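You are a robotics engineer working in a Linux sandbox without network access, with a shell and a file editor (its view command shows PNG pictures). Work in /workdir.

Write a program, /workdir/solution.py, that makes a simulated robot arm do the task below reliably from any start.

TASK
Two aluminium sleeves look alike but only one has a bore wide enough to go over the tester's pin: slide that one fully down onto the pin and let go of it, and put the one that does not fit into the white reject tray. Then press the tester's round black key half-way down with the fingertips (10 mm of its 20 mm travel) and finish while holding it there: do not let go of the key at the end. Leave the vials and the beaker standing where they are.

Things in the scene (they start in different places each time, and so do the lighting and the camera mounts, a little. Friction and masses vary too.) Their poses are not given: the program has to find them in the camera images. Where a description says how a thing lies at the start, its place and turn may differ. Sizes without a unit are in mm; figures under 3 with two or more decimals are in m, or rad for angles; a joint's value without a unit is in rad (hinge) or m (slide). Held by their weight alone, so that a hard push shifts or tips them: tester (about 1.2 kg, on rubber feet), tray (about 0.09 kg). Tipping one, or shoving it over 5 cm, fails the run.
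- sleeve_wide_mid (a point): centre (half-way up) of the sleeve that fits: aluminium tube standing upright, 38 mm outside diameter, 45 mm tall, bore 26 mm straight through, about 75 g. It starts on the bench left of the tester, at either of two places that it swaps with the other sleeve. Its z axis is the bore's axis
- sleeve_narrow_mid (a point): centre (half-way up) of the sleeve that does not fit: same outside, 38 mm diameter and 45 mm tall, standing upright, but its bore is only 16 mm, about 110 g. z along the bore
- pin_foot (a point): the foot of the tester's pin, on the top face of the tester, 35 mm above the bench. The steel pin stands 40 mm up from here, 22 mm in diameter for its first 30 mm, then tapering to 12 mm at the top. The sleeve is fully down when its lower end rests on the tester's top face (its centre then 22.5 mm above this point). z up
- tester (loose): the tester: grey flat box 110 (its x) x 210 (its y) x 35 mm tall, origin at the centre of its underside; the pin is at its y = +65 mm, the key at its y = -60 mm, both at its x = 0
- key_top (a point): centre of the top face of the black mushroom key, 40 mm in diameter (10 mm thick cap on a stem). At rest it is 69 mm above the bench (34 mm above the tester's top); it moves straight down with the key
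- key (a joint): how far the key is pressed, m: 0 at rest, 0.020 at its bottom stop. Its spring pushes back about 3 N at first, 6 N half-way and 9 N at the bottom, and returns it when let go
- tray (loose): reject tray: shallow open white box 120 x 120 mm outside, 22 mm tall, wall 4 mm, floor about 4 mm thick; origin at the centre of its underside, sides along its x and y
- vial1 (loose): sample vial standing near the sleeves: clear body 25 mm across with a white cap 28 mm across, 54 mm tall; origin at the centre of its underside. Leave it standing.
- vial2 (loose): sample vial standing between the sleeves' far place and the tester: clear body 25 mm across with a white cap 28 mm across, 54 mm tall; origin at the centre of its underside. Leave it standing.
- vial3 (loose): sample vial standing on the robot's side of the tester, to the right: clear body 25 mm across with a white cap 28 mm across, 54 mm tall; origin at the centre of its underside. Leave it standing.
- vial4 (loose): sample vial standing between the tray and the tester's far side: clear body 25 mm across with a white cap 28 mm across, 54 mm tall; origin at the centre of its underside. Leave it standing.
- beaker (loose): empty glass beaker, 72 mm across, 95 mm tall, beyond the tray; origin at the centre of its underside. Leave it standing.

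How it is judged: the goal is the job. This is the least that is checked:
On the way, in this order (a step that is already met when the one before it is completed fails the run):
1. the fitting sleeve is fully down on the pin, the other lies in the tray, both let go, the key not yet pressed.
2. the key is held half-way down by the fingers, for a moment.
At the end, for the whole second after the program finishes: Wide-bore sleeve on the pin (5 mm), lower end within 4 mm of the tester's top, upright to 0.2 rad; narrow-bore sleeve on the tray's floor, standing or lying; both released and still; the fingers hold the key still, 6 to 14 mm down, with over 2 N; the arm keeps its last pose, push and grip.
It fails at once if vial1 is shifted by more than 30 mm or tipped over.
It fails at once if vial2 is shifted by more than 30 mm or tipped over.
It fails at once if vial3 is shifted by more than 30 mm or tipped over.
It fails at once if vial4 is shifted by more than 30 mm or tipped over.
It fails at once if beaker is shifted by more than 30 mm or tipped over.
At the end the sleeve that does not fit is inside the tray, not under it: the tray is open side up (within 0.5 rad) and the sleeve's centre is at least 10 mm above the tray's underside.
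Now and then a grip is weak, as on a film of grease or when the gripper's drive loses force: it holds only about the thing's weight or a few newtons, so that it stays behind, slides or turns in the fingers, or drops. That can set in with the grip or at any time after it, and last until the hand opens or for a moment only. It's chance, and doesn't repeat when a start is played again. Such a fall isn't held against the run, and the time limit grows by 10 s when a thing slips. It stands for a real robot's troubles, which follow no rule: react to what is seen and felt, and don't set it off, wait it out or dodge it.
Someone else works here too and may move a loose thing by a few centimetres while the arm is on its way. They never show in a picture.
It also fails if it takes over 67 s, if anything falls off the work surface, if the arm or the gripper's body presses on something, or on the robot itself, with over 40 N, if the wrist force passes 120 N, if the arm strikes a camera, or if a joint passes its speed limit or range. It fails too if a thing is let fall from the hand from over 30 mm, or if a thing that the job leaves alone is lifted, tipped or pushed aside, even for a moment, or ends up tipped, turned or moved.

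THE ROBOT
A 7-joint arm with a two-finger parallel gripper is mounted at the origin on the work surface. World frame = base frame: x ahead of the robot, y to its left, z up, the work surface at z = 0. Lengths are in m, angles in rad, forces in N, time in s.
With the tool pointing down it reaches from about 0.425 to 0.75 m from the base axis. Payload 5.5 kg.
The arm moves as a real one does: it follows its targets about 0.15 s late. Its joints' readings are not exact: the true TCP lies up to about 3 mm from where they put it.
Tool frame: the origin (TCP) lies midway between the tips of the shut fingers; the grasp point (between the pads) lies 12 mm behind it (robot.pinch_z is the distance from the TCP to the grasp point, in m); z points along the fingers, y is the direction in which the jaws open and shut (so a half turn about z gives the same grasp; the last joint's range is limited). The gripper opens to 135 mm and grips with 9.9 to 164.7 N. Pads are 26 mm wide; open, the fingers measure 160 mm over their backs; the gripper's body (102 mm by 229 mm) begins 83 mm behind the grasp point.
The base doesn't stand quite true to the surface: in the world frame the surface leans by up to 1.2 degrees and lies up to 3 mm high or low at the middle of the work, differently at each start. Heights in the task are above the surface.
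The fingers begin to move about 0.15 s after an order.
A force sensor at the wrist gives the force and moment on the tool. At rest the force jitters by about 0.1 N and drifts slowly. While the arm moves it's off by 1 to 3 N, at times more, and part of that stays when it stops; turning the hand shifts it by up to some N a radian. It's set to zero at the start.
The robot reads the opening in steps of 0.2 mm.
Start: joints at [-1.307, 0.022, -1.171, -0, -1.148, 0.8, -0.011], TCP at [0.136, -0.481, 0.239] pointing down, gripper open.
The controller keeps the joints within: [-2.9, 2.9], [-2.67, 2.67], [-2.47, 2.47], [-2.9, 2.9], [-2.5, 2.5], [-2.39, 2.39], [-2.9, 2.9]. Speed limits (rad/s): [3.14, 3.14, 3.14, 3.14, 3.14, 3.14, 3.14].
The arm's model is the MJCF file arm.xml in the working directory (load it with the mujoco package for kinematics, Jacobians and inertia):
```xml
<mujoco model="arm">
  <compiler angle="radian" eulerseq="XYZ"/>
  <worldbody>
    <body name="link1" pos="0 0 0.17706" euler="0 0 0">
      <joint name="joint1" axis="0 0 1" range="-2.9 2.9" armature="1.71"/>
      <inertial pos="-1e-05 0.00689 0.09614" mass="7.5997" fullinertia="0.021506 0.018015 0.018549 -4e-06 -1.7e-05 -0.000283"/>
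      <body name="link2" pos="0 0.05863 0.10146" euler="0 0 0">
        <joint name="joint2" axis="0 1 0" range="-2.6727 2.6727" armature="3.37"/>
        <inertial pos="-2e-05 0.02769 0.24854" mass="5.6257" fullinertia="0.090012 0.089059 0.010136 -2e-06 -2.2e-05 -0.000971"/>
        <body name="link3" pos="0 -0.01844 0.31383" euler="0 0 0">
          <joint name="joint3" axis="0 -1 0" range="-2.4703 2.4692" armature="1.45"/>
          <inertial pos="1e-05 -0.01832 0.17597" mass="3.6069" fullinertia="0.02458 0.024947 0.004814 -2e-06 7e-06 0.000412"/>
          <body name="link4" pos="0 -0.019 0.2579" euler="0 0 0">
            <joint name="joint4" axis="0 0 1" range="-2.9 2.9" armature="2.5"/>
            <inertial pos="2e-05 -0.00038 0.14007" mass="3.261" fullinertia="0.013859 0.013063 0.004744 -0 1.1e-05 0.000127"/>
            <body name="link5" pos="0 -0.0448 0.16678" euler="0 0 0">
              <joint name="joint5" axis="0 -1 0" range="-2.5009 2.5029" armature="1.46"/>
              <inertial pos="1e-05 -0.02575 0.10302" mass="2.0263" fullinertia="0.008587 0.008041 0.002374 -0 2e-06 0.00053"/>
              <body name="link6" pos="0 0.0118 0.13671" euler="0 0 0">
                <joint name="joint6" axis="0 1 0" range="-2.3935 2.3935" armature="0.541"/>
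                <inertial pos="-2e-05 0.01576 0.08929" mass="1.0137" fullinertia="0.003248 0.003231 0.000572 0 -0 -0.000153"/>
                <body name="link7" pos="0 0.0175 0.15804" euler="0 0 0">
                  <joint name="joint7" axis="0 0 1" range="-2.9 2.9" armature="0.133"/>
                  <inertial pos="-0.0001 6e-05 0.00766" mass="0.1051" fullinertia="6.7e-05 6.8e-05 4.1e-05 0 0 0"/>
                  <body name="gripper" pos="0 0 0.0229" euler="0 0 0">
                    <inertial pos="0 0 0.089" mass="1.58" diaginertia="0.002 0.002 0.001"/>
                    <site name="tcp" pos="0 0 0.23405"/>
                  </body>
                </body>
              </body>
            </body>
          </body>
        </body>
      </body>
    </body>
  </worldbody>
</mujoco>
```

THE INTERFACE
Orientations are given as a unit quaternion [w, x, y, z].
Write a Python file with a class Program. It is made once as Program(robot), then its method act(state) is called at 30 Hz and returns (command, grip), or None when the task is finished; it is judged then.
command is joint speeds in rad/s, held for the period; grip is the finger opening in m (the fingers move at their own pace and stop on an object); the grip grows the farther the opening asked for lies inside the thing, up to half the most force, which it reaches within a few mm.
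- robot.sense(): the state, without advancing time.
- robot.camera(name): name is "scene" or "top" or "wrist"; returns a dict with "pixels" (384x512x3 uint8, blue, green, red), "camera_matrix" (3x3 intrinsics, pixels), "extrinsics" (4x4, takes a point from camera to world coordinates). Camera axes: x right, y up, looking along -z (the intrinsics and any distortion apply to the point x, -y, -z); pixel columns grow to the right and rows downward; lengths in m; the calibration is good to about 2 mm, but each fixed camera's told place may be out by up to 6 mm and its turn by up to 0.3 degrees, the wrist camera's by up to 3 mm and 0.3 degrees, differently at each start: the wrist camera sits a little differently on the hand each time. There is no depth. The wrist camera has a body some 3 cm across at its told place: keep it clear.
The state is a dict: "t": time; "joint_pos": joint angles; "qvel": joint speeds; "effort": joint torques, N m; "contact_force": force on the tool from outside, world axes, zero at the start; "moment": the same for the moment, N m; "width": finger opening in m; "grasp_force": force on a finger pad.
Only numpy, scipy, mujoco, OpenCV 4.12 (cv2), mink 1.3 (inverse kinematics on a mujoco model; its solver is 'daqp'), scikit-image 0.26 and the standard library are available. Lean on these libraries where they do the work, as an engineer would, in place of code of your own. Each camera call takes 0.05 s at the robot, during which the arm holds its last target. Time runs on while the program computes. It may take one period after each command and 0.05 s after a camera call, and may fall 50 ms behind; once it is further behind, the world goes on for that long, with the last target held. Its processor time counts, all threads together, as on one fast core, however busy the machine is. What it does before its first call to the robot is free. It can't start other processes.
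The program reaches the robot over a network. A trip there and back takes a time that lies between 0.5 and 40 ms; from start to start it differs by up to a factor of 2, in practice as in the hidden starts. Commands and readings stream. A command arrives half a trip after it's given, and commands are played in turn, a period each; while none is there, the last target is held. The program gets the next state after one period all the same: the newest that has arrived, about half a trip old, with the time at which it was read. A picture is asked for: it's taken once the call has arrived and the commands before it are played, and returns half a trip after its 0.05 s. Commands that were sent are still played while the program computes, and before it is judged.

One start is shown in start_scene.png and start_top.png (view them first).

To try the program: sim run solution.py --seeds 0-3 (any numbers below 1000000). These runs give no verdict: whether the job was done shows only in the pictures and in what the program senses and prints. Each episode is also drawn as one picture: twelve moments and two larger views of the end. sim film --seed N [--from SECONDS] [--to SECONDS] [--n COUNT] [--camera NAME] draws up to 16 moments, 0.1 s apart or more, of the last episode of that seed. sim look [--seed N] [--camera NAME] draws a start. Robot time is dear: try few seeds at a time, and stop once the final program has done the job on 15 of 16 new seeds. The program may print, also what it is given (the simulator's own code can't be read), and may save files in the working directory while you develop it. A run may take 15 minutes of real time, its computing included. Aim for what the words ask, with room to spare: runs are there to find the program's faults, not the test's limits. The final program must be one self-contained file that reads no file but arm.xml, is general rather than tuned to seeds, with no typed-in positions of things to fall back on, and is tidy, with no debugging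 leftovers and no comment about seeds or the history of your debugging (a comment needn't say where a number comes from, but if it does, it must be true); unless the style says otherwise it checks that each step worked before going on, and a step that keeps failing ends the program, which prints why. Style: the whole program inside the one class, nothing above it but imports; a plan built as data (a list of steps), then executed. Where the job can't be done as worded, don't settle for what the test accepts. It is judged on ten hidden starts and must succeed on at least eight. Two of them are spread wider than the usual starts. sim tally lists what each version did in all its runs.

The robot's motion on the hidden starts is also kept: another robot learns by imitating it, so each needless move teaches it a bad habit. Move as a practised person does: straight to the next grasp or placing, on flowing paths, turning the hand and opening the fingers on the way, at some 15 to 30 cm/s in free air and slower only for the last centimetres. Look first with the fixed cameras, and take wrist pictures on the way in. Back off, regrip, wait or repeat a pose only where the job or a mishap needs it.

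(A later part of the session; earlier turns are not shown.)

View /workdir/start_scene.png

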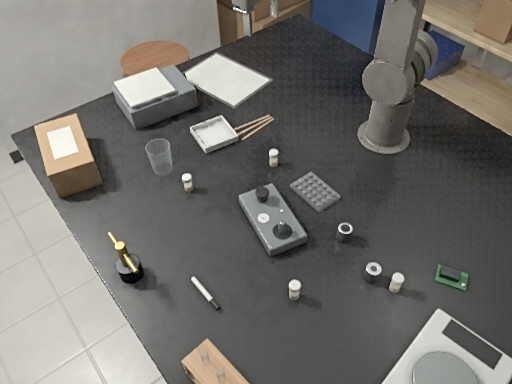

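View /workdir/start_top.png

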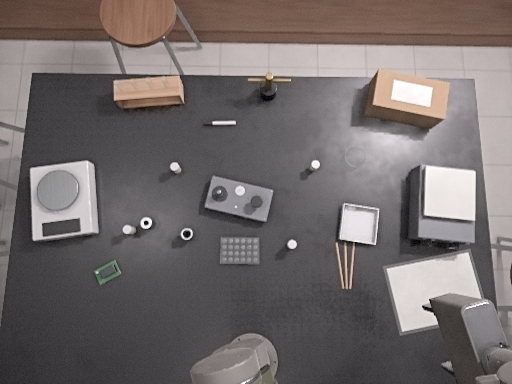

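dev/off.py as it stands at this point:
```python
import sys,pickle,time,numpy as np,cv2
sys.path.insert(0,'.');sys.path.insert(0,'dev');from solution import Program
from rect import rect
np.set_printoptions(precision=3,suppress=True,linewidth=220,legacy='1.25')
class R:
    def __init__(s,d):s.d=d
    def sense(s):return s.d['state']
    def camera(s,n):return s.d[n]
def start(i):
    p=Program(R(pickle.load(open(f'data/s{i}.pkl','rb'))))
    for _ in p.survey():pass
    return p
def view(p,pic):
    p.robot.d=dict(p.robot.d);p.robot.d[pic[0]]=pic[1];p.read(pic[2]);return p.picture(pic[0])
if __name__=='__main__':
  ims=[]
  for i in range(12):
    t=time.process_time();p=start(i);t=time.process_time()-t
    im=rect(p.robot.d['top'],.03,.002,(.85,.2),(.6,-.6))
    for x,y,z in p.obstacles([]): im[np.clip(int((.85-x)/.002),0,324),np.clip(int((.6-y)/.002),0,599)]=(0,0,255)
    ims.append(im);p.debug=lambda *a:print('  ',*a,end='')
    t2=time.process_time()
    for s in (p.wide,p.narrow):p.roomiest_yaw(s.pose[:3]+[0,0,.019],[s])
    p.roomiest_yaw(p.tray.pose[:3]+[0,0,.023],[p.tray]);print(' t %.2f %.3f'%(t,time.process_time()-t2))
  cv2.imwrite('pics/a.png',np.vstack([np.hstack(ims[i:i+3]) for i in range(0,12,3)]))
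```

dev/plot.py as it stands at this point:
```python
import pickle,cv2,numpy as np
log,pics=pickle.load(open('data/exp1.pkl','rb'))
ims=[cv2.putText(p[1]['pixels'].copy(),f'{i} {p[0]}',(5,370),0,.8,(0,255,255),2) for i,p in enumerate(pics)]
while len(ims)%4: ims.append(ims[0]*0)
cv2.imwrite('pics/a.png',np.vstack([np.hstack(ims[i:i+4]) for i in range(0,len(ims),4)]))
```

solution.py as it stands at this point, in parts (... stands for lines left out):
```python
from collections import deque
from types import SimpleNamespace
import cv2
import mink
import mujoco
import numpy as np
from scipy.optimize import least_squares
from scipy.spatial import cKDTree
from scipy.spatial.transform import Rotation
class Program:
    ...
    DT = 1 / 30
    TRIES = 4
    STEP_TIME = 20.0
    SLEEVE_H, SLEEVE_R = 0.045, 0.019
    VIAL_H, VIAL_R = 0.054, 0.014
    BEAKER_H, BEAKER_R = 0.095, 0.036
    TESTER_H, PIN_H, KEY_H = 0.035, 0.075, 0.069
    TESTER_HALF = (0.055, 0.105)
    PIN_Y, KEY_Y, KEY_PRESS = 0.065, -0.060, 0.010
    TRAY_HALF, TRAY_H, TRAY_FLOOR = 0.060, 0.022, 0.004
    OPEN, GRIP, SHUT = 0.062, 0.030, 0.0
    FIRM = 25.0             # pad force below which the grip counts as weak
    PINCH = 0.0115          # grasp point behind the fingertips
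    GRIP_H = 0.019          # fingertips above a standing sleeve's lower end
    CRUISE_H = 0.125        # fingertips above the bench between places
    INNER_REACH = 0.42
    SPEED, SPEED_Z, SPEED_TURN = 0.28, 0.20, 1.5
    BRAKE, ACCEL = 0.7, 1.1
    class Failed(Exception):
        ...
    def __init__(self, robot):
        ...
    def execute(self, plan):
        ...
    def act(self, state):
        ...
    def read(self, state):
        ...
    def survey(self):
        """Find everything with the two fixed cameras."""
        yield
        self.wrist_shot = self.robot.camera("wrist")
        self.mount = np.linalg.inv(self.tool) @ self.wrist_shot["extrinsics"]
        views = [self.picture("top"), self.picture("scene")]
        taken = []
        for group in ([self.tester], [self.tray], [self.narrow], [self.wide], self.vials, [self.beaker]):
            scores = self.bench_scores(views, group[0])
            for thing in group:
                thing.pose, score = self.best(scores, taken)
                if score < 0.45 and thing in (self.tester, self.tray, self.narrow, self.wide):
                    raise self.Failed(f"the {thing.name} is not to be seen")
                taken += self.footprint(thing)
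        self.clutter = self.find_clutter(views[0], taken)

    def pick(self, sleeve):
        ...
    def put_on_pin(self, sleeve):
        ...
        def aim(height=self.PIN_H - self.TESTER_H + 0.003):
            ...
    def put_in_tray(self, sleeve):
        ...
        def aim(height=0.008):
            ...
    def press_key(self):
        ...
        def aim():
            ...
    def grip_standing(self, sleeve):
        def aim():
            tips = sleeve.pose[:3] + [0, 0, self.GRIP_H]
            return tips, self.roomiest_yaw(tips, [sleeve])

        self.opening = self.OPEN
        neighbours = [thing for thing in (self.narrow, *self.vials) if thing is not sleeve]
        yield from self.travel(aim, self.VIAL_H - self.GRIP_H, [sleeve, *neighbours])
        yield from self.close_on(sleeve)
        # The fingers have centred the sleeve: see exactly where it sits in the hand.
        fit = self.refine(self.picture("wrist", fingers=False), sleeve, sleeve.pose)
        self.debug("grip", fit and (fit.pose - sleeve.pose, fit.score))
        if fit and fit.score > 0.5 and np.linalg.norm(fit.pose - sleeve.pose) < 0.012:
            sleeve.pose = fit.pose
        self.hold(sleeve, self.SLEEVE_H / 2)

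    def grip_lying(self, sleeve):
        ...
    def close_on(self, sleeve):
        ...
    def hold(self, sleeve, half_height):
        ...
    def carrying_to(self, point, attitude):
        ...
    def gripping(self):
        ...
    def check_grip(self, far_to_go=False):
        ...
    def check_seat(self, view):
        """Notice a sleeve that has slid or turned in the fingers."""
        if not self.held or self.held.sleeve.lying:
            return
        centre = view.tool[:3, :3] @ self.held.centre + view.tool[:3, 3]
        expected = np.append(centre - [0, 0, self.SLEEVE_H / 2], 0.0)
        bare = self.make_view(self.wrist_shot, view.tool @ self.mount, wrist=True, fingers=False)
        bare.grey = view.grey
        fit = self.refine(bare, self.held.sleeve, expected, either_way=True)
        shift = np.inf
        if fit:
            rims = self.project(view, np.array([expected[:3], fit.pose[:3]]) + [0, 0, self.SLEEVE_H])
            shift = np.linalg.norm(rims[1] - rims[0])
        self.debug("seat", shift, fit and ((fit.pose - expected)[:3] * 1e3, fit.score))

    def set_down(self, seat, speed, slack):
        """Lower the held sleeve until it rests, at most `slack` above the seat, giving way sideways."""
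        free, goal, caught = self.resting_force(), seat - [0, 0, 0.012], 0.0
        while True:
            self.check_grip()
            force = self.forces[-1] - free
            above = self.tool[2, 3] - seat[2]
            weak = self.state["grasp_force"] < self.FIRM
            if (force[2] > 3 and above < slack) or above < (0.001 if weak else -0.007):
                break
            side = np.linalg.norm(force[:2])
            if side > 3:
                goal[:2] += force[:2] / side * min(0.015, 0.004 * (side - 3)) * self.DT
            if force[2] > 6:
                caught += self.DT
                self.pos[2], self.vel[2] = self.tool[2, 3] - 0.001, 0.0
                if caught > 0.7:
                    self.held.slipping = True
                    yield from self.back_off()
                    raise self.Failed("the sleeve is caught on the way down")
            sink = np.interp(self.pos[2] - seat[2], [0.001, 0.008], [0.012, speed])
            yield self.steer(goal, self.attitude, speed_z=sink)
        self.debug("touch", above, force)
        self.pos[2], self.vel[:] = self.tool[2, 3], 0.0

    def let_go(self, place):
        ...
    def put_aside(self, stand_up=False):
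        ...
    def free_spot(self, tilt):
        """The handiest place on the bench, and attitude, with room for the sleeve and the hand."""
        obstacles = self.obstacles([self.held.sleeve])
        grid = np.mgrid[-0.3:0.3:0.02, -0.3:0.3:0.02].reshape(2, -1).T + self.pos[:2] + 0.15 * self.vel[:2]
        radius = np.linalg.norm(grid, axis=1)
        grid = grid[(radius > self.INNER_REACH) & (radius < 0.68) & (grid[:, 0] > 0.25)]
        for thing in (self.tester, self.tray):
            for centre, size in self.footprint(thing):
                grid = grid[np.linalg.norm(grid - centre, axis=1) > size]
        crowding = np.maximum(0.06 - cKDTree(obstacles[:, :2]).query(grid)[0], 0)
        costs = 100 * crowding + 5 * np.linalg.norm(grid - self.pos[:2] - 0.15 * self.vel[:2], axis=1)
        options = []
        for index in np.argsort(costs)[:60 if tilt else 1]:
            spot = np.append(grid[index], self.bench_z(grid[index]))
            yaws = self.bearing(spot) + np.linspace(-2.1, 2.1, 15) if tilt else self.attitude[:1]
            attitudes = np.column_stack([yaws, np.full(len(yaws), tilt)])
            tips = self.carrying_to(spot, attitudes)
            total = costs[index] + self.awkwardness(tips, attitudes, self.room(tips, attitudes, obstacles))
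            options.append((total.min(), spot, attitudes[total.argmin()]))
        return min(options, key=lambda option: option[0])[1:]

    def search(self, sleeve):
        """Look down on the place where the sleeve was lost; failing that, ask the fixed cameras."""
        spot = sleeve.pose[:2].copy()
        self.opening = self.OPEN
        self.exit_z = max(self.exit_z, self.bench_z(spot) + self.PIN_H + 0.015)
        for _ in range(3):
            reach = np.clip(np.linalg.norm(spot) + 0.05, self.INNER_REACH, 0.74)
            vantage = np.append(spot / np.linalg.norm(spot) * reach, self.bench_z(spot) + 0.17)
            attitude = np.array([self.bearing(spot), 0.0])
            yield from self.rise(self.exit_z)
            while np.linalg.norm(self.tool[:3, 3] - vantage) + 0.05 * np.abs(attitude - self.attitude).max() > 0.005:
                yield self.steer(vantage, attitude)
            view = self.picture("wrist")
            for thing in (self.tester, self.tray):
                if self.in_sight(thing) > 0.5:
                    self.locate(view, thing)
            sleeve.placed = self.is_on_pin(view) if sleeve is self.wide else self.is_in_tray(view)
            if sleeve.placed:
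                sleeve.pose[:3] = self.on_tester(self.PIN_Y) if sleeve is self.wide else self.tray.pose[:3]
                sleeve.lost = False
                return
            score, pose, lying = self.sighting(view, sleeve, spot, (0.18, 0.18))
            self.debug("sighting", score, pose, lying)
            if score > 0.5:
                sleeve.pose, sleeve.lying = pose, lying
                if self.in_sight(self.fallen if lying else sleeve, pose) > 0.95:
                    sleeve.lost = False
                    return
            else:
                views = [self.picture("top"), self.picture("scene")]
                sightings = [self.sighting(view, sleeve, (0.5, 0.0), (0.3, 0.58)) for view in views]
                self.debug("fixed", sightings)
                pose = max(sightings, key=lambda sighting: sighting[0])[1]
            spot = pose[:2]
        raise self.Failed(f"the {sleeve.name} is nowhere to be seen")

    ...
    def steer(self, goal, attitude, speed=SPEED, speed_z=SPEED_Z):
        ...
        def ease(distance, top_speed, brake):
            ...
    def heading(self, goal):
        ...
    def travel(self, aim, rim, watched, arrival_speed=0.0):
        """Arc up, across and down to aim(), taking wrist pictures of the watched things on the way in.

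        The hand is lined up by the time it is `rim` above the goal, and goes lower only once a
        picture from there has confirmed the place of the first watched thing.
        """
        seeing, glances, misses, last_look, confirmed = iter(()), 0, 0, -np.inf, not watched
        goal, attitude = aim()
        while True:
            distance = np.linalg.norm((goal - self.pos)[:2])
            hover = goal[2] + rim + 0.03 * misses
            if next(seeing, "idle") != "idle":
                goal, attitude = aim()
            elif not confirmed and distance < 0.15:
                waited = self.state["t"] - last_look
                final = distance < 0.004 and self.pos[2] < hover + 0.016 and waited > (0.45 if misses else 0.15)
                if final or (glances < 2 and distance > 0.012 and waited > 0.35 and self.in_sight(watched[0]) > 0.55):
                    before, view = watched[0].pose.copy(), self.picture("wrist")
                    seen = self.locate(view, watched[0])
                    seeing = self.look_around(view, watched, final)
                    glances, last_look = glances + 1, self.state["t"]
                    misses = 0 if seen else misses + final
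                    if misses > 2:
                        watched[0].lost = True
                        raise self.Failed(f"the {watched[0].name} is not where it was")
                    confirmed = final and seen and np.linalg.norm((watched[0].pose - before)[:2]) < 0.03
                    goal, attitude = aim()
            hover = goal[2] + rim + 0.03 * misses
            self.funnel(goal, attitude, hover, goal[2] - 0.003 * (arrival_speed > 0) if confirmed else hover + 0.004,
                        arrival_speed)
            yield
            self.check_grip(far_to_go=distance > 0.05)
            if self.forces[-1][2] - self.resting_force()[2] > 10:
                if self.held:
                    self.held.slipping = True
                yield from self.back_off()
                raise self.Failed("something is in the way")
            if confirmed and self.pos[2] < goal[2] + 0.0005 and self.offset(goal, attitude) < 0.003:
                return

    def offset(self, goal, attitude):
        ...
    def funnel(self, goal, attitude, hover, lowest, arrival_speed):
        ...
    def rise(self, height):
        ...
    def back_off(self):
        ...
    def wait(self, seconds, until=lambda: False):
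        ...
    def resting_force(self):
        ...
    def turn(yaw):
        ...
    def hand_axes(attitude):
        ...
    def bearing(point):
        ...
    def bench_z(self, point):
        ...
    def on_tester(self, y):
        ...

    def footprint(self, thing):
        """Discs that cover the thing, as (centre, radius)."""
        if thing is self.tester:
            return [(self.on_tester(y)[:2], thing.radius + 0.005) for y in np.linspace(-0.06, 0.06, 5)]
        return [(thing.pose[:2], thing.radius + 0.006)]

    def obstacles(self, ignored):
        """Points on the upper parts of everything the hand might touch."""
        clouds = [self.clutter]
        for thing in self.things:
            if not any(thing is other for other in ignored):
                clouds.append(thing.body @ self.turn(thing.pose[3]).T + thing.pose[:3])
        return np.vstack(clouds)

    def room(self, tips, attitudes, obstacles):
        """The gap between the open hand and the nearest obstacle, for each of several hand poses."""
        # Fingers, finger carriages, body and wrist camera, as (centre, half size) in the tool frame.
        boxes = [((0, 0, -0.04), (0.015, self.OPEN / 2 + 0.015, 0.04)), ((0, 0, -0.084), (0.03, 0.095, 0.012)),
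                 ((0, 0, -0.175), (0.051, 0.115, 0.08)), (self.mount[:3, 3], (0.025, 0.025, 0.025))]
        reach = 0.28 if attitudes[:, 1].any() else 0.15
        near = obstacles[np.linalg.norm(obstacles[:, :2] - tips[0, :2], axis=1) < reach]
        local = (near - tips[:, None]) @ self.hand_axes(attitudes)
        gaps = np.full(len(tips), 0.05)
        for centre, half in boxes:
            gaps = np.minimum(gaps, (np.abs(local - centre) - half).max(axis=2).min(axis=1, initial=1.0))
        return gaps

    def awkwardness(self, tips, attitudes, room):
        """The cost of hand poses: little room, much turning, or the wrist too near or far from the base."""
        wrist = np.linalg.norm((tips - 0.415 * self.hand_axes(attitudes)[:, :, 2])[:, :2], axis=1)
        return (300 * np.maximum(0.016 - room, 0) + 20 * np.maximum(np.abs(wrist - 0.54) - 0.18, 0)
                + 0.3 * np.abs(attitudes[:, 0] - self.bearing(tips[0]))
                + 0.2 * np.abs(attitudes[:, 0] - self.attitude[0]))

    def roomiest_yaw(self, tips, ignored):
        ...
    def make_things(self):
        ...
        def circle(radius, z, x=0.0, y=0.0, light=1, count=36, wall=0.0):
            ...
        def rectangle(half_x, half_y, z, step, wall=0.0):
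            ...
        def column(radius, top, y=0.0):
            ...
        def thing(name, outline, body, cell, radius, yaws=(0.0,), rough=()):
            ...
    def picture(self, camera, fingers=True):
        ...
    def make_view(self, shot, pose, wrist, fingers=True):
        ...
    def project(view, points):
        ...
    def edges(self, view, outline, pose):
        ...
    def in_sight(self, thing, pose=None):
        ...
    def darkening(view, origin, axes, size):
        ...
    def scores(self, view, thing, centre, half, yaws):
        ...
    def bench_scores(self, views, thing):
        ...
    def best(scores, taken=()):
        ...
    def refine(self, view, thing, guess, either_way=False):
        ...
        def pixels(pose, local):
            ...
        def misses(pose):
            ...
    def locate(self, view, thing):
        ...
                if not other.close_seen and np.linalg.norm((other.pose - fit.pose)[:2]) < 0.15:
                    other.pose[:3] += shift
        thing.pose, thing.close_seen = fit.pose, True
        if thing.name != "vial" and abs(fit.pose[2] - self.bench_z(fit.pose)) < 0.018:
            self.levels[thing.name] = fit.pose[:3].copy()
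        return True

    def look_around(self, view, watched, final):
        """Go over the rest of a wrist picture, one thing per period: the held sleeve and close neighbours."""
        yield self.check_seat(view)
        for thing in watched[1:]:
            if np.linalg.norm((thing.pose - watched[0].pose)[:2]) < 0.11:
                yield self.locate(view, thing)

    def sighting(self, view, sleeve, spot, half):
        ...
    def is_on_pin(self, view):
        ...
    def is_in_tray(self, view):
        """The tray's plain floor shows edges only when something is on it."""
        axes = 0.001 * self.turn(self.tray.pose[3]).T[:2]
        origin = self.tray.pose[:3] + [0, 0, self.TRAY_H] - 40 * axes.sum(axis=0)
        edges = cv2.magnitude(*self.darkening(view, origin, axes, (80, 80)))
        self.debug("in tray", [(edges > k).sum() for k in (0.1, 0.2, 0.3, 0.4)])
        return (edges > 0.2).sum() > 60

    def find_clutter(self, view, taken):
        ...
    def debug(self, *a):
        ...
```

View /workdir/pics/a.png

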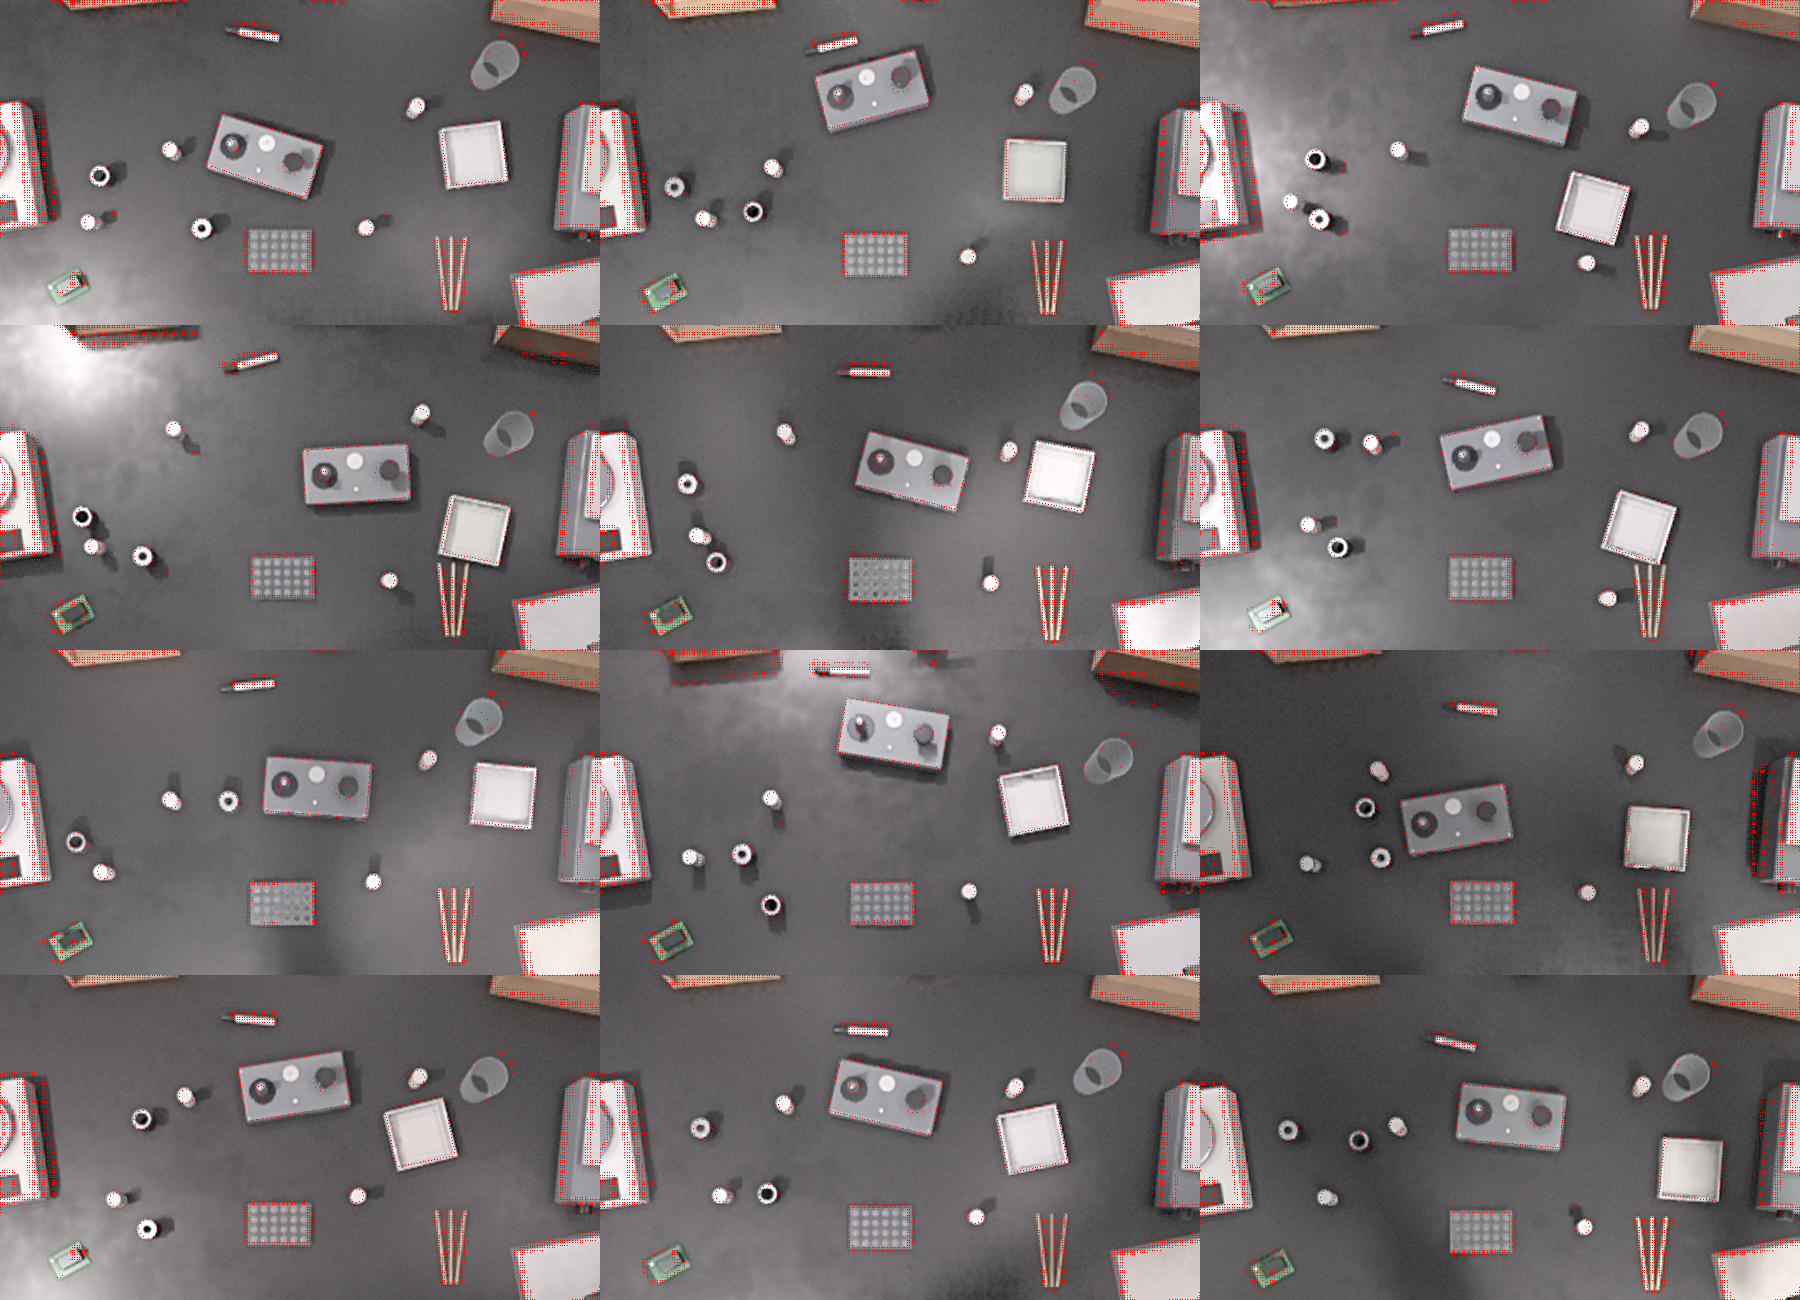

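```bash
cd /workdir; python - <<'E'
s=open('solution.py').read()
def rep(a,b,new):
    global s
    i=s.index(a);j=s.index(b,i);s=s[:i]+new+s[j:]
rep('    def obstacles(','    def awkwardness','''    def obstacles(self, ignored):
        """Points on the upper parts of the known things."""
        return np.vstack([thing.body @ self.turn(thing.pose[3]).T + thing.pose[:3]
                          for thing in self.things if not any(thing is other for other in ignored)])

    def room(self, tips, attitudes, obstacles):
        """The gap between the open hand and the nearest obstacle, for each of several hand poses."""
        # Fingers, finger carriages, body and wrist camera, as (centre, half size) in the tool frame.
        boxes = [((0, 0, -0.04), (0.015, self.OPEN / 2 + 0.015, 0.04)), ((0, 0, -0.084), (0.03, 0.095, 0.012)),
                 ((0, 0, -0.175), (0.051, 0.115, 0.08)), (self.mount[:3, 3], (0.025, 0.025, 0.025))]
        reach, axes = 0.28 if attitudes[:, 1].any() else 0.15, self.hand_axes(attitudes)

        def gap(points):
            near = points[np.linalg.norm(points[:, :2] - tips[0, :2], axis=1) < reach]
            local = (near - tips[:, None]) @ axes
            return np.min([(np.abs(local - centre) - half).max(axis=2).min(axis=1, initial=0.05)
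                           for centre, half in boxes], axis=0)

        # Clutter counts for half, as some of it is flat or only a shadow.
        return np.minimum(gap(obstacles), 0.008 + gap(self.clutter) / 2)

''')
s=s.replace("cKDTree(obstacles[:, :2])","cKDTree(np.vstack([obstacles, self.clutter])[:, :2])")
s=s.replace("thing in (self.tester, self.tray, self.narrow, self.wide):\n                    raise","thing.name not in (\"vial\", \"beaker\"):\n                    raise")
open('solution.py','w').write(s)
E
cat > dev/off2.py <<'E'
import sys;sys.path.insert(0,'dev')
from off import *
ims=[]
for s,i in ((7,9),(7,17),(8,8),(9,8),(10,9),(10,16)):
    p=start(s);log,pics,_=pickle.load(open(f'data/d{s}.pkl','rb'));print('seed',s,i,'beaker',p.beaker.pose)
    sl=p.wide if i<12 else p.narrow
    if i>12:p.wide.pose[:2]=0
    p.debug=lambda *a:print('     ',a[0],[('%.2f'%c[0],c[1],c[2]) for c in a[1]]) if a[0]=='cands' else 0
    row=[]
    for k in (i-1,i,i+1):
        v=view(p,pics[k]);t=time.process_time()
        r=p.sighting(v,sl,*((p.tool[:2,3]*.93,(.18,.18)) if k==i-1 else ((.5,0),(.3,.58))));print('  ',pics[k][0],r,'%.2f s'%(time.process_time()-t))
        im=pics[k][1]['pixels'].copy()
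        uv=p.project(v,p.edges(v,(p.fallen if r[2] else sl).outline,r[1])[0]);c=uv.mean(0).astype(int)
        im=cv2.resize(cv2.getRectSubPix(im,(100,100),tuple(map(float,c))),None,fx=3,fy=3,interpolation=cv2.INTER_CUBIC)
        for q in (uv-c+50)*3: cv2.circle(im,tuple(map(int,q)),1,(0,0,255),-1)
        row.append(im)
    ims.append(np.vstack(row))
cv2.imwrite('pics/a.png',np.hstack(ims))
E
python dev/off2.py
cat > dev/off3.py <<'E'
import sys;sys.path.insert(0,'dev')
from off import *
for s in range(0,7):
    p=start(s);log,pics,notes=pickle.load(open(f'data/r{s}.pkl','rb'));print('seed',s)
    p.debug=lambda *a:0
    sl=p.wide;prev=False;done=0
    for k in range(3,len(pics)):
        held=pics[k][3];st=pics[k][2];grip=not held and abs(st['width']-.037)<.003
        p.held=p.held if held else None
        v=view(p,pics[k]);p.debug=lambda *a:0
        if grip:
            f=p.refine(p.picture('wrist',fingers=False),sl,sl.pose);print('  grip',(f.pose-sl.pose)[:3]*1e3,f.score);sl.pose=f.pose
            p.pos=v.tool[:3,3];p.attitude=np.array([np.arctan2(-v.tool[0,1],v.tool[1,1]),0]);p.hold(sl,.0225)
        elif held:
            p.locate(v,p.tester if sl is p.wide else p.tray);p.debug=lambda *a:print('    ',*a);p.check_seat(v)
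            if sl is p.narrow and p.in_sight(p.tray)>.55:print('   empty:',end='');p.is_in_tray(v)
        elif prev:
            p.debug=lambda *a:print('  ',*a)
            p.is_on_pin(v) if sl is p.wide else p.is_in_tray(v)
            done+=1;sl=p.narrow
        elif done<2: p.locate(v,sl)
        prev=held
E
python dev/off3.py
```

View /workdir/pics/a.png

```text
seed 7 9 beaker [ 0.616 -0.404  0.     0.   ]
      cands [('0.19', array([0.525, 0.247, 0.   , 0.   ]), False), ('0.84', array([0.548, 0.142, 0.   , 2.356]), True)]
   wrist (0.8370272, array([0.548, 0.142, 0.   , 2.356]), True) 0.14 s
      cands [('0.37', array([0.672, 0.477, 0.   , 0.   ]), False), ('0.24', array([ 0.622, -0.061,  0.035,  0.   ]), False), ('0.83', array([0.54 , 0.14 , 0.   , 2.356]), True)]
   top (0.8302944, array([0.54 , 0.14 , 0.   , 2.356]), True) 0.51 s
      cands [('0.35', array([0.374, 0.09 , 0.   , 0.   ]), False), ('0.21', array([ 0.646, -0.029,  0.035,  0.   ]), False), ('0.83', array([0.54 , 0.146, 0.   , 2.356]), True), ('0.58', array([ 0.706, -0.054,  0.035,  2.88 ]), True)]
   scene (0.82897425, array([0.54 , 0.146, 0.   , 2.356]), True) 0.47 s
seed 7 17 beaker [ 0.616 -0.404  0.     0.   ]
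      cands [('0.35', array([0.378, 0.085, 0.   , 0.   ]), False), ('0.83', array([0.53 , 0.103, 0.   , 0.524]), True)]
   wrist (0.83554006, array([0.53 , 0.103, 0.   , 0.524]), True) 0.14 s
      cands [('0.46', array([0.365, 0.078, 0.   , 0.   ]), False), ('0.80', array([0.526, 0.098, 0.   , 0.524]), True)]
   top (0.80277884, array([0.526, 0.098, 0.   , 0.444]), True) 0.49 s
      cands [('0.48', array([0.306, 0.462, 0.   , 0.   ]), False), ('0.38', array([0.715, 0.041, 0.035, 0.   ]), False), ('0.82', array([0.544, 0.15 , 0.   , 2.356]), True), ('0.58', array([ 0.706, -0.054,  0.035,  2.88 ]), True)]
   scene (0.8329554, array([0.544, 0.15 , 0.   , 2.436]), True) 0.50 s
seed 8 8 beaker [ 0.67  -0.422  0.     0.   ]
      cands [('0.31', array([0.462, 0.228, 0.   , 0.   ]), False), ('0.23', array([0.527, 0.184, 0.035, 0.   ]), False), ('0.85', array([0.483, 0.254, 0.   , 0.916]), True), ('0.59', array([0.56 , 0.04 , 0.035, 1.702]), True)]
   wrist (0.8646244, array([0.481, 0.256, 0.   , 0.996]), True) 0.14 s
      cands [('0.36', array([ 0.38 , -0.556,  0.   ,  0.   ]), False), ('0.75', array([0.482, 0.246, 0.   , 1.047]), True), ('0.60', array([0.538, 0.096, 0.035, 0.524]), True)]
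   top (0.74369437, array([0.48 , 0.246, 0.   , 1.007]), True) 0.47 s
      cands [('0.39', array([ 0.454, -0.247,  0.   ,  0.   ]), False), ('0.77', array([0.482, 0.256, 0.   , 0.916]), True)]
   scene (0.77802813, array([0.482, 0.256, 0.   , 0.956]), True) 0.48 s
seed 9 8 beaker [ 0.63  -0.354  0.     0.   ]
      cands [('0.92', array([0.536, 0.303, 0.   , 0.   ]), False), ('0.20', array([0.641, 0.041, 0.035, 0.   ]), False)]
   wrist (0.9167475, array([0.536, 0.303, 0.   , 0.   ]), False) 0.14 s
      cands [('0.91', array([0.542, 0.304, 0.   , 0.   ]), False), ('0.56', array([0.27 , 0.48 , 0.   , 0.524]), True), ('0.63', array([ 0.67 , -0.058,  0.035,  1.702]), True)]
   top (0.91394526, array([0.542, 0.304, 0.   , 0.   ]), False) 0.47 s
      cands [('0.89', array([0.536, 0.309, 0.   , 0.   ]), False), ('0.62', array([0.5  , 0.086, 0.   , 2.094]), True), ('0.58', array([ 0.686, -0.028,  0.035,  1.702]), True)]
   scene (0.8943807, array([0.536, 0.309, 0.   , 0.   ]), False) 0.46 s
seed 10 9 beaker [ 0.646 -0.38   0.     0.   ]
      cands [('0.18', array([0.558, 0.118, 0.   , 0.   ]), False), ('0.21', array([0.578, 0.13 , 0.035, 0.   ]), False), ('0.71', array([0.553, 0.142, 0.   , 2.618]), True), ('0.47', array([0.62 , 0.056, 0.035, 1.833]), True)]
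   wrist (0.7424004, array([0.553, 0.142, 0.   , 2.538]), True) 0.15 s
      cands [('0.36', array([0.474, 0.519, 0.   , 0.   ]), False), ('0.27', array([ 0.611, -0.059,  0.035,  0.   ]), False), ('0.79', array([0.544, 0.136, 0.   , 2.618]), True)]
   top (0.78946745, array([0.544, 0.136, 0.   , 2.538]), True) 0.49 s
      cands [('0.38', array([0.42 , 0.105, 0.   , 0.   ]), False), ('0.27', array([ 0.641, -0.022,  0.035,  0.   ]), False), ('0.78', array([0.55 , 0.148, 0.   , 2.618]), True), ('0.57', array([0.654, 0.048, 0.035, 2.618]), True)]
   scene (0.7921276, array([0.55 , 0.148, 0.   , 2.658]), True) 0.53 s
seed 10 16 beaker [ 0.646 -0.38   0.     0.   ]
      cands [('0.27', array([0.544, 0.122, 0.   , 0.   ]), False), ('0.85', array([0.487, 0.161, 0.   , 2.749]), True)]
   wrist (0.85026646, array([0.487, 0.161, 0.   , 2.709]), True) 0.15 s
      cands [('0.51', array([0.325, 0.081, 0.   , 0.   ]), False), ('0.37', array([ 0.614, -0.06 ,  0.035,  0.   ]), False), ('0.80', array([0.484, 0.164, 0.   , 2.618]), True)]
   top (0.7983469, array([0.484, 0.164, 0.   , 2.618]), True) 0.50 s
      cands [('0.42', array([ 0.483, -0.204,  0.   ,  0.   ]), False), ('0.37', array([0.651, 0.059, 0.035, 0.   ]), False), ('0.80', array([0.484, 0.166, 0.   , 2.749]), True), ('0.57', array([0.654, 0.05 , 0.035, 2.749]), True)]
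   scene (0.8084063, array([0.484, 0.166, 0.   , 2.669]), True) 0.50 s
seed 0
  grip [ 0.076  0.099 -0.98 ] 0.8
     seat 1.3294930161063145 (array([-2.238, -0.677,  6.511]), 0.6415094339622641)
     seat 1.7041929437129002 (array([-3.626, -0.624,  9.723]), 0.6666666666666666)
     seat 0.58921444517756 (array([-1.288,  0.128,  2.935]), 0.5925925925925926)
   on pin (array([-0.002,  0.   ,  0.002,  0.   ]), 0.8787878787878788)
  grip [ 0.758  0.506 -2.609] 0.8225806451612904
     seat 0.8921709756501188 (array([-0.531,  0.828,  1.448]), 0.8064516129032258)
     seat 0.9906324683352513 (array([-0.263,  0.84 ,  1.014]), 0.8225806451612904)
     seat 0.9466019397985289 (array([-0.457,  0.999,  1.637]), 0.7096774193548387)
   empty:     in tray [63, 0, 0, 0]
   in tray [1663, 949, 605, 417]
seed 1
  grip [ 1.751 -1.671 -0.257] 0.6792452830188679
  grip [ 0.695 -2.341  0.983] 0.6792452830188679
     seat 0.8913328007018146 (array([-0.69 , -0.201,  0.391]), 0.6111111111111112)
   on pin (array([ 0.004, -0.002, -0.006,  0.   ]), 0.4153846153846154)
  grip [ 2.204 -1.702 -2.101] 0.7704918032786885
     seat 0.27945196891553414 (array([-1.039,  0.936,  2.789]), 0.639344262295082)
   empty:     in tray [39, 0, 0, 0]
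   in tray [1654, 845, 485, 258]
seed 2
  grip [-0.287 -0.753  1.549] 0.7407407407407407
     seat 0.5219123828310027 (array([-0.044, -0.094, -0.504]), 0.7407407407407407)
     seat 1.4583362887150177 (array([-3.751,  0.251,  9.294]), 0.5686274509803921)
     seat 1.9456984311645338 (array([-2.341,  0.413,  7.207]), 0.6078431372549019)
   on pin (array([-0.   ,  0.   ,  0.002,  0.   ]), 0.746268656716418)
  grip [ 0.529  0.386 -0.562] 0.7049180327868853
     seat 0.3595037842179393 (array([-1.852,  0.318,  4.246]), 0.8032786885245902)
   empty:     in tray [557, 185, 48, 0]
     seat 0.6083272495957318 (array([-1.978,  0.763,  4.509]), 0.8166666666666667)
   empty:     in tray [150, 100, 66, 12]
   in tray [2077, 1222, 768, 494]
seed 3
  grip [ 0.099 -0.417  0.464] 0.7454545454545455
     seat 0.07446783193778557 (array([-0.48 ,  0.042,  1.015]), 0.7222222222222222)
     seat 2.6599748785702535 (array([-5.17 ,  1.811, 13.014]), 0.5098039215686274)
     seat 1.331951033670244 (array([-0.643,  0.26 ,  3.046]), 0.7115384615384616)
   on pin (array([ 0.001, -0.001, -0.006,  0.   ]), 0.7424242424242424)
  grip [ 0.007 -0.45   0.44 ] 0.8524590163934426
     seat 0.3067076143513684 (array([-0.377,  0.561,  1.616]), 0.7704918032786885)
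   empty:     in tray [109, 37, 9, 0]
   in tray [2018, 1186, 689, 450]
seed 4
  grip [ 1.121  0.025 -2.454] 0.5636363636363636
     seat 0.6310900957476131 (array([-2.222, -0.347,  5.375]), 0.6981132075471698)
     seat 0.7276625860723163 (array([-2.413,  0.028,  5.784]), 0.6415094339622641)
     seat 0.6315677763371634 (array([-3.484,  0.155,  7.956]), 0.49056603773584906)
   on pin (array([-0.   ,  0.   , -0.005,  0.   ]), 0.5909090909090909)
  grip [ 0.474 -0.444 -0.602] 0.6290322580645161
     seat 0.5860345122186712 (array([-1.13 ,  0.563,  2.056]), 0.5161290322580645)
   empty:     in tray [92, 0, 0, 0]
   in tray [1844, 998, 635, 435]
seed 5
  grip [ 0.252 -0.165 -0.1  ] 0.8867924528301887
  grip [ 0.71  -0.221 -1.183] 0.8679245283018868
     seat 0.29578000098794566 (array([-1.92 , -0.591,  4.39 ]), 0.5660377358490566)
     seat 1.6731667599804378 (array([-3.837,  0.635,  9.088]), 0.49019607843137253)
   on pin (array([-0.002,  0.   ,  0.002, -0.   ]), 0.8)
  grip [ 0.264  0.065 -0.982] 0.8225806451612904
     seat 0.3760040572522777 (array([-0.652,  0.535,  1.706]), 0.7868852459016393)
   empty:     in tray [450, 0, 0, 0]
     seat 0.5675502842681791 (array([-0.487,  0.737,  1.377]), 0.6290322580645161)
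   empty:     in tray [3, 0, 0, 0]
   in tray [1925, 1228, 791, 507]
seed 6
  grip [ 1.404  1.457 -5.591] 0.6071428571428571
     seat 0.9886360310759779 (array([-2.43 , -0.593,  6.378]), 0.6727272727272727)
     seat 1.3838611882522724 (array([-2.944, -0.412,  7.706]), 0.6666666666666666)
     seat 0.843061906364618 (array([-2.924,  0.216,  7.193]), 0.5555555555555556)
   on pin (array([-0.001,  0.   , -0.002,  0.   ]), 0.7878787878787878)
  grip [ 0.513  0.448 -2.162] 0.8064516129032258
     seat 0.4912661011539915 (array([-1.026,  0.78 ,  2.121]), 0.7096774193548387)
   empty:     in tray [91, 0, 0, 0]
   in tray [1834, 957, 560, 361]
```

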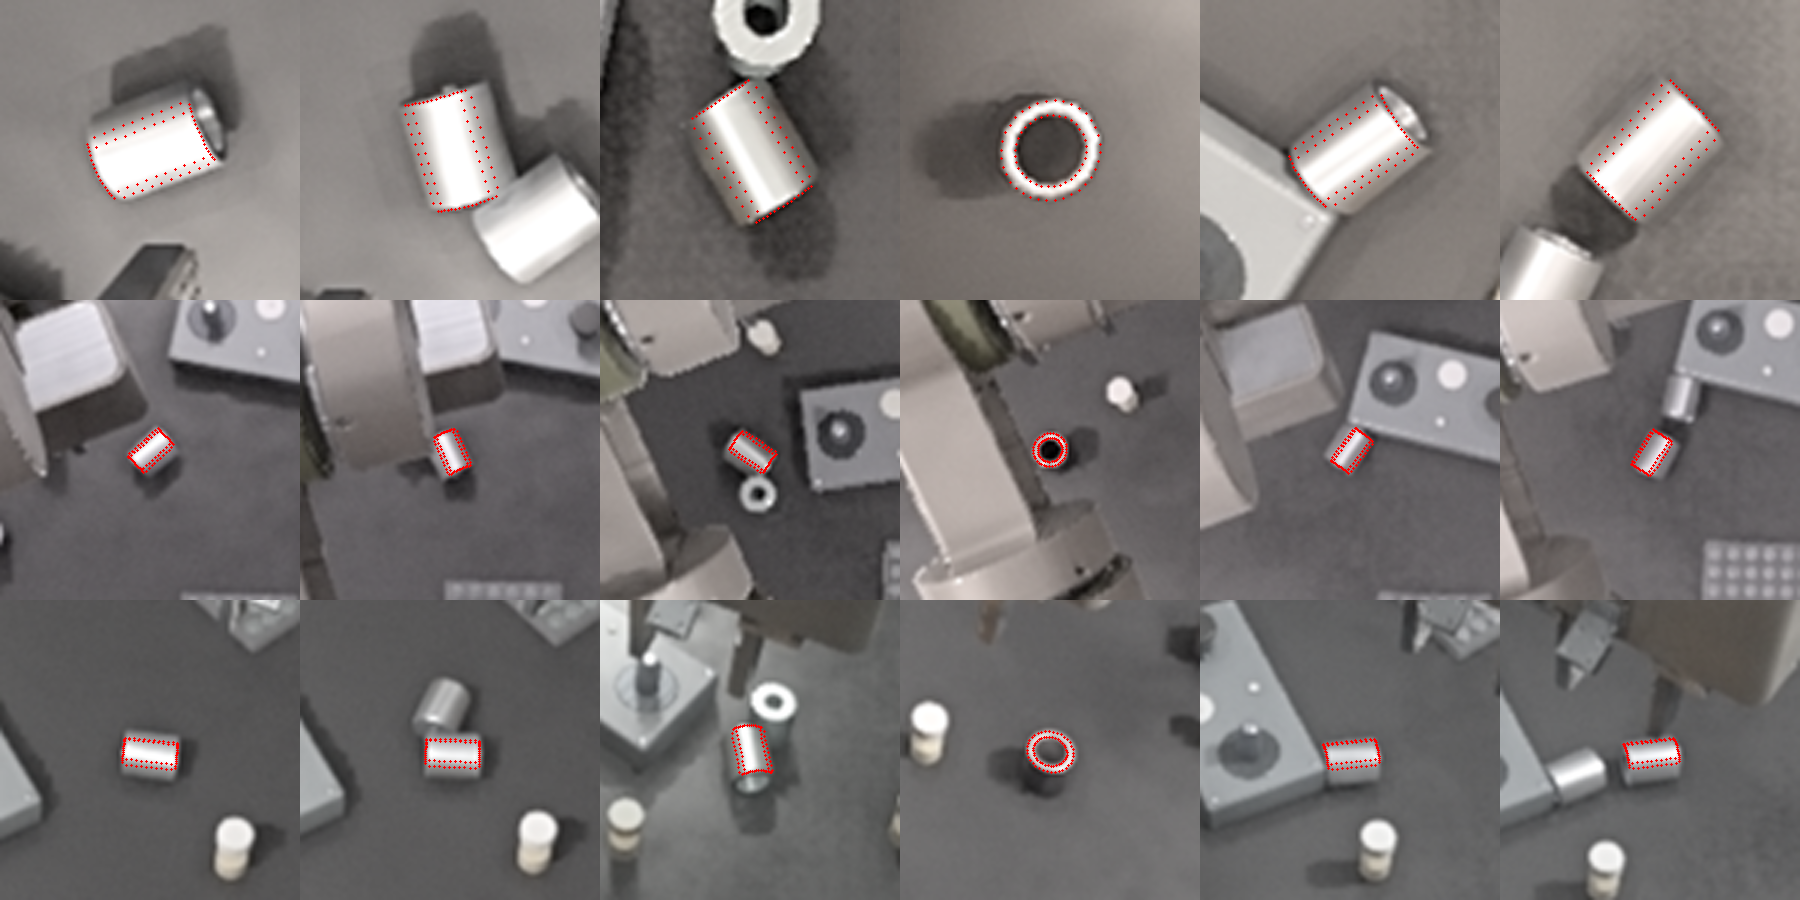

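```bash
cd /workdir; python - <<'E'
s=open('solution.py').read()
def rep(a,b,new):
    global s
    i=s.index(a);j=s.index(b,i);s=s[:i]+new+s[j:]
rep('        if not self.held or self.held.sleeve.lying','    def set_down','''        if not self.held or self.held.sleeve.lying:
            return
        foot = view.tool[:3, :3] @ self.held.centre + view.tool[:3, 3] - [0, 0, self.SLEEVE_H / 2]
        bare = self.make_view(self.wrist_shot, view.tool @ self.mount, wrist=True, fingers=False)
        bare.grey = view.grey
        scores = self.scores(bare, self.held.sleeve, foot, (0.018, 0.018), [0.0])
        elsewhere = self.best(scores, [(foot[:2], 0.003)])[1]
        self.debug("seat", scores.value.max(), elsewhere, (self.best(scores)[0][:3] - foot) * 1e3)
        if elsewhere >= scores.value.max():
            self.held.slipping = True
            self.exit_z = min(self.pos[2] + 0.02, self.bench_z(self.pos) + self.CRUISE_H - 0.02)
            raise self.Failed("the sleeve has shifted in the fingers")

''')
s=s.replace('''        fit = self.refine(self.picture("wrist", fingers=False), sleeve, sleeve.pose)
''','''        view = self.picture("wrist", fingers=False)
        fit = self.refine(view, sleeve, sleeve.pose)
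''').replace('''< 0.012:
            sleeve.pose = fit.pose
''','''< 0.012:
            # Its distance along the line of sight is averaged with that from the picture before.
            ray = fit.pose[:3] + [0, 0, self.SLEEVE_H] - view.eye
            sleeve.pose[:3] = fit.pose[:3] + ray / ray[2] * (sleeve.pose[2] - fit.pose[2]) / 2
''')
s=s.replace("sum() > 60","sum() > 350").replace("if score > 0.5:\n                sleeve.pose,","if score > 0.66:\n                sleeve.pose,")
s=s.replace('''                pose = max(sightings, key=lambda sighting: sighting[0])[1]
''','''                score, pose, _ = max(sightings, key=lambda sighting: sighting[0])
                if score < 0.66:
                    pose = self.on_tester(self.PIN_Y) if sleeve is self.wide else self.tray.pose
''')
s=s.replace("look_around(view, watched, final)","look_around(view, watched)").replace("look_around(self, view, watched, final)","look_around(self, view, watched)")
open('solution.py','w').write(s)
s=open('dev/off3.py').read()
s=s.replace("p.locate(v,p.tester if sl is p.wide else p.tray);p.debug=lambda *a:print('    ',*a);p.check_seat(v)","""p.debug=lambda *a:print('   ',a[0],a[2] and np.array(a[2][2:]),end='');p.locate(v,p.tester if sl is p.wide else p.tray);p.debug=lambda *a:print(' | %.2f %.2f'%a[1:3],a[3][:2].round(),end='')
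            c=p.held.centre.copy()
            for dz in (0,.008,.016):
                p.held.centre=c-[0,0,dz]
                try:p.check_seat(v)
                except p.Failed:print(' SLIP',end='')
            p.held.centre=c;print()""").replace("            if sl is p.narrow and p.in_sight(p.tray)>.55:print('   empty:',end='');p.is_in_tray(v)\n","")
s+='''
for s in (7,8,9,10):
    p=start(s);log,pics,notes=pickle.load(open(f'data/d{s}.pkl','rb'))
    for k in range(5,len(pics)):
        if pics[k][0]=='wrist':
            v=view(p,pics[k]);p.debug=lambda *a:0
            if p.locate(v,p.tester):p.debug=lambda *a:print('EMPTY',*a);p.is_on_pin(v)
'''
open('dev/off3.py','w').write(s)
E
python dev/off3.py
```

```text
seed 0
  grip [ 0.076  0.099 -0.98 ] 0.8
    tester [0.927 0.756] | 0.41 0.37 [-1.  2.] | 0.45 0.45 [-4.  2.] SLIP | 0.44 0.44 [-7.  0.] SLIP
    tester [0.991 0.82 ] | 0.37 0.35 [-1.  2.] | 0.39 0.39 [-4.  3.] SLIP | 0.42 0.42 [-7.  2.] SLIP
    tester [1.    0.737] | 0.31 0.26 [-1.  0.] | 0.35 0.35 [-4.  2.] SLIP | 0.39 0.39 [-7.  2.] SLIP
   on pin (array([-0.002,  0.   ,  0.002,  0.   ]), 0.8787878787878788)
  grip [ 0.758  0.506 -2.609] 0.8225806451612904
    tray [0.92  0.329] | 0.59 0.51 [-1.  2.] | 0.53 0.53 [-5.  3.] SLIP | 0.44 0.44 [-9.  3.] SLIP
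    tray [1.    0.461] | 0.57 0.48 [0. 2.] | 0.48 0.48 [-3.  5.] SLIP | 0.40 0.40 [-9.  3.] SLIP
    tray [1.    0.632] | 0.52 0.37 [0. 2.] | 0.41 0.41 [-3.  5.] SLIP | 0.31 0.31 [-7.  5.] SLIP
   in tray [1663, 949, 605, 417]
seed 1
  grip [ 1.751 -1.671 -0.257] 0.6792452830188679
  grip [ 0.695 -2.341  0.983] 0.6792452830188679
    tester [0.2   0.959] | 0.30 0.26 [0. 2.] | 0.36 0.36 [-4.  3.] SLIP | 0.40 0.40 [-7.  3.] SLIP
   on pin (array([ 0.004, -0.002, -0.006,  0.   ]), 0.4153846153846154)
  grip [ 2.204 -1.702 -2.101] 0.7704918032786885
    tray [1.    0.566] | 0.55 0.36 [-1.  0.] | 0.45 0.45 [-3.  5.] SLIP | 0.36 0.36 [-4.  5.] SLIP
   in tray [1654, 845, 485, 258]
seed 2
  grip [-0.287 -0.753  1.549] 0.7407407407407407
    tester [0.889 0.709] | 0.45 0.30 [-1.  0.] | 0.36 0.36 [-4.  0.] SLIP | 0.32 0.32 [-6.  2.] SLIP
    tester [0.926 0.85 ] | 0.49 0.41 [-1.  2.] | 0.48 0.48 [-4.  2.] SLIP | 0.40 0.40 [-7.  2.] SLIP
    tester [0.968 0.707] | 0.24 0.24 [-13.   5.] SLIP | 0.24 0.24 [1. 3.] SLIP | 0.24 0.24 [-16.   5.] SLIP
   on pin (array([-0.   ,  0.   ,  0.002,  0.   ]), 0.746268656716418)
  grip [ 0.529  0.386 -0.562] 0.7049180327868853
    tray [1.    0.513] | 0.57 0.41 [-2.  0.] | 0.48 0.48 [-5.  2.] SLIP | 0.40 0.40 [-8.  2.] SLIP
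    tray [1.    0.632] | 0.27 0.27 [-5. 15.] SLIP | 0.23 0.23 [-18.  15.] SLIP | 0.24 0.24 [-17.  -6.] SLIP
   in tray [2077, 1222, 768, 494]
seed 3
  grip [ 0.099 -0.417  0.464] 0.7454545454545455
    tester [0.875 0.756] | 0.52 0.38 [0. 2.] | 0.51 0.51 [-3.  2.] SLIP | 0.46 0.46 [-6.  2.] SLIP
    tester [0.976 0.646] | 0.48 0.38 [0. 2.] | 0.48 0.48 [-3.  2.] SLIP | 0.43 0.43 [-6.  3.] SLIP
    tester [0.271 0.921] | 0.27 0.27 [6. 3.] SLIP | 0.31 0.31 [1. 3.] SLIP | 0.32 0.32 [-1.  3.] SLIP
   on pin (array([ 0.001, -0.001, -0.006,  0.   ]), 0.7424242424242424)
  grip [ 0.007 -0.45   0.44 ] 0.8524590163934426
    tray [1.    0.632] | 0.30 0.30 [-17.  18.] SLIP | 0.31 0.31 [-18.  18.] SLIP | 0.26 0.26 [-18.   0.] SLIP
   in tray [2018, 1186, 689, 450]
seed 4
  grip [ 1.121  0.025 -2.454] 0.5636363636363636
    tester [0.945 0.575] | 0.54 0.31 [-2.  0.] | 0.47 0.47 [-5.  0.] SLIP | 0.36 0.36 [-8.  2.] SLIP
    tester [0.91  0.701] | 0.55 0.34 [0. 0.] | 0.43 0.43 [-4.  0.] SLIP | 0.38 0.38 [-6.  2.] SLIP
    tester [0.978 0.677] | 0.49 0.27 [-1.  0.] | 0.39 0.39 [-4.  2.] SLIP | 0.33 0.33 [-6.  2.] SLIP
   on pin (array([-0.   ,  0.   , -0.005,  0.   ]), 0.5909090909090909)
  grip [ 0.474 -0.444 -0.602] 0.6290322580645161
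    tray [1.    0.618] | 0.56 0.36 [-1.  0.] | 0.42 0.42 [-3.  3.] SLIP | 0.37 0.37 [-4.  6.] SLIP
   in tray [1844, 998, 635, 435]
seed 5
  grip [ 0.252 -0.165 -0.1  ] 0.8867924528301887
  grip [ 0.71  -0.221 -1.183] 0.8679245283018868
    tester [0.942 0.543] | 0.46 0.35 [-2.  0.] | 0.43 0.43 [-5.  0.] SLIP | 0.37 0.37 [-8.  0.] SLIP
    tester [0.955 0.504] | 0.32 0.30 [-1.  2.] | 0.36 0.36 [-4.  2.] SLIP | 0.30 0.30 [-7.  2.] SLIP
   on pin (array([-0.002,  0.   ,  0.002, -0.   ]), 0.8)
  grip [ 0.264  0.065 -0.982] 0.8225806451612904
    tray [1.    0.816] | 0.50 0.40 [-2.  0.] | 0.43 0.43 [-3.  6.] SLIP | 0.40 0.40 [-8.  7.] SLIP
    tray [1.    0.645] | 0.25 0.25 [-17.  17.] SLIP | 0.28 0.28 [-18.  18.] SLIP | 0.22 0.22 [-18.  18.] SLIP
   in tray [1925, 1228, 791, 507]
seed 6
  grip [ 1.404  1.457 -5.591] 0.6071428571428571
    tester [0.918 0.669] | 0.55 0.29 [-1.  0.] | 0.43 0.43 [-4.  0.] SLIP | 0.31 0.31 [-6. -5.] SLIP
    tester [0.942 0.811] | 0.54 0.29 [-1.  0.] | 0.40 0.40 [-4.  0.] SLIP | 0.30 0.30 [-6. -2.] SLIP
    tester [0.976 0.639] | 0.51 0.29 [0. 0.] | 0.37 0.37 [-4.  0.] SLIP | 0.28 0.28 [-6.  3.] SLIP
   on pin (array([-0.001,  0.   , -0.002,  0.   ]), 0.7878787878787878)
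  grip [ 0.513  0.448 -2.162] 0.8064516129032258
    tray [1.    0.632] | 0.54 0.35 [-1.  0.] | 0.44 0.44 [-3.  5.] SLIP | 0.33 0.33 [-4.  6.] SLIP
   in tray [1834, 957, 560, 361]
EMPTY on pin (array([ 0.002, -0.   , -0.012, -0.   ]), 0.3611111111111111)
EMPTY on pin (array([ 0.005, -0.017, -0.066, -0.   ]), 0.19444444444444445)
EMPTY on pin (array([ 0.004, -0.006, -0.019, -0.   ]), 0.3194444444444444)
EMPTY on pin (array([ 0.004, -0.007, -0.023, -0.   ]), 0.3055555555555556)
EMPTY on pin (array([-0.007,  0.   ,  0.02 ,  0.   ]), 0.18055555555555555)
EMPTY on pin (array([ 0.008, -0.008, -0.012, -0.   ]), 0.2361111111111111)
EMPTY on pin (array([ 0.033, -0.06 , -0.145, -0.   ]), 0.2916666666666667)
EMPTY on pin (array([ 0.005, -0.006, -0.004,  0.   ]), 0.2777777777777778)
EMPTY on pin (array([ 0.126, -0.077, -0.241,  0.   ]), 0.3888888888888889)
EMPTY on pin (array([ 0.114, -0.071, -0.217, -0.   ]), 0.4305555555555556)
EMPTY on pin None
EMPTY on pin (array([ 0.006, -0.004, -0.029,  0.   ]), 0.4027777777777778)
```

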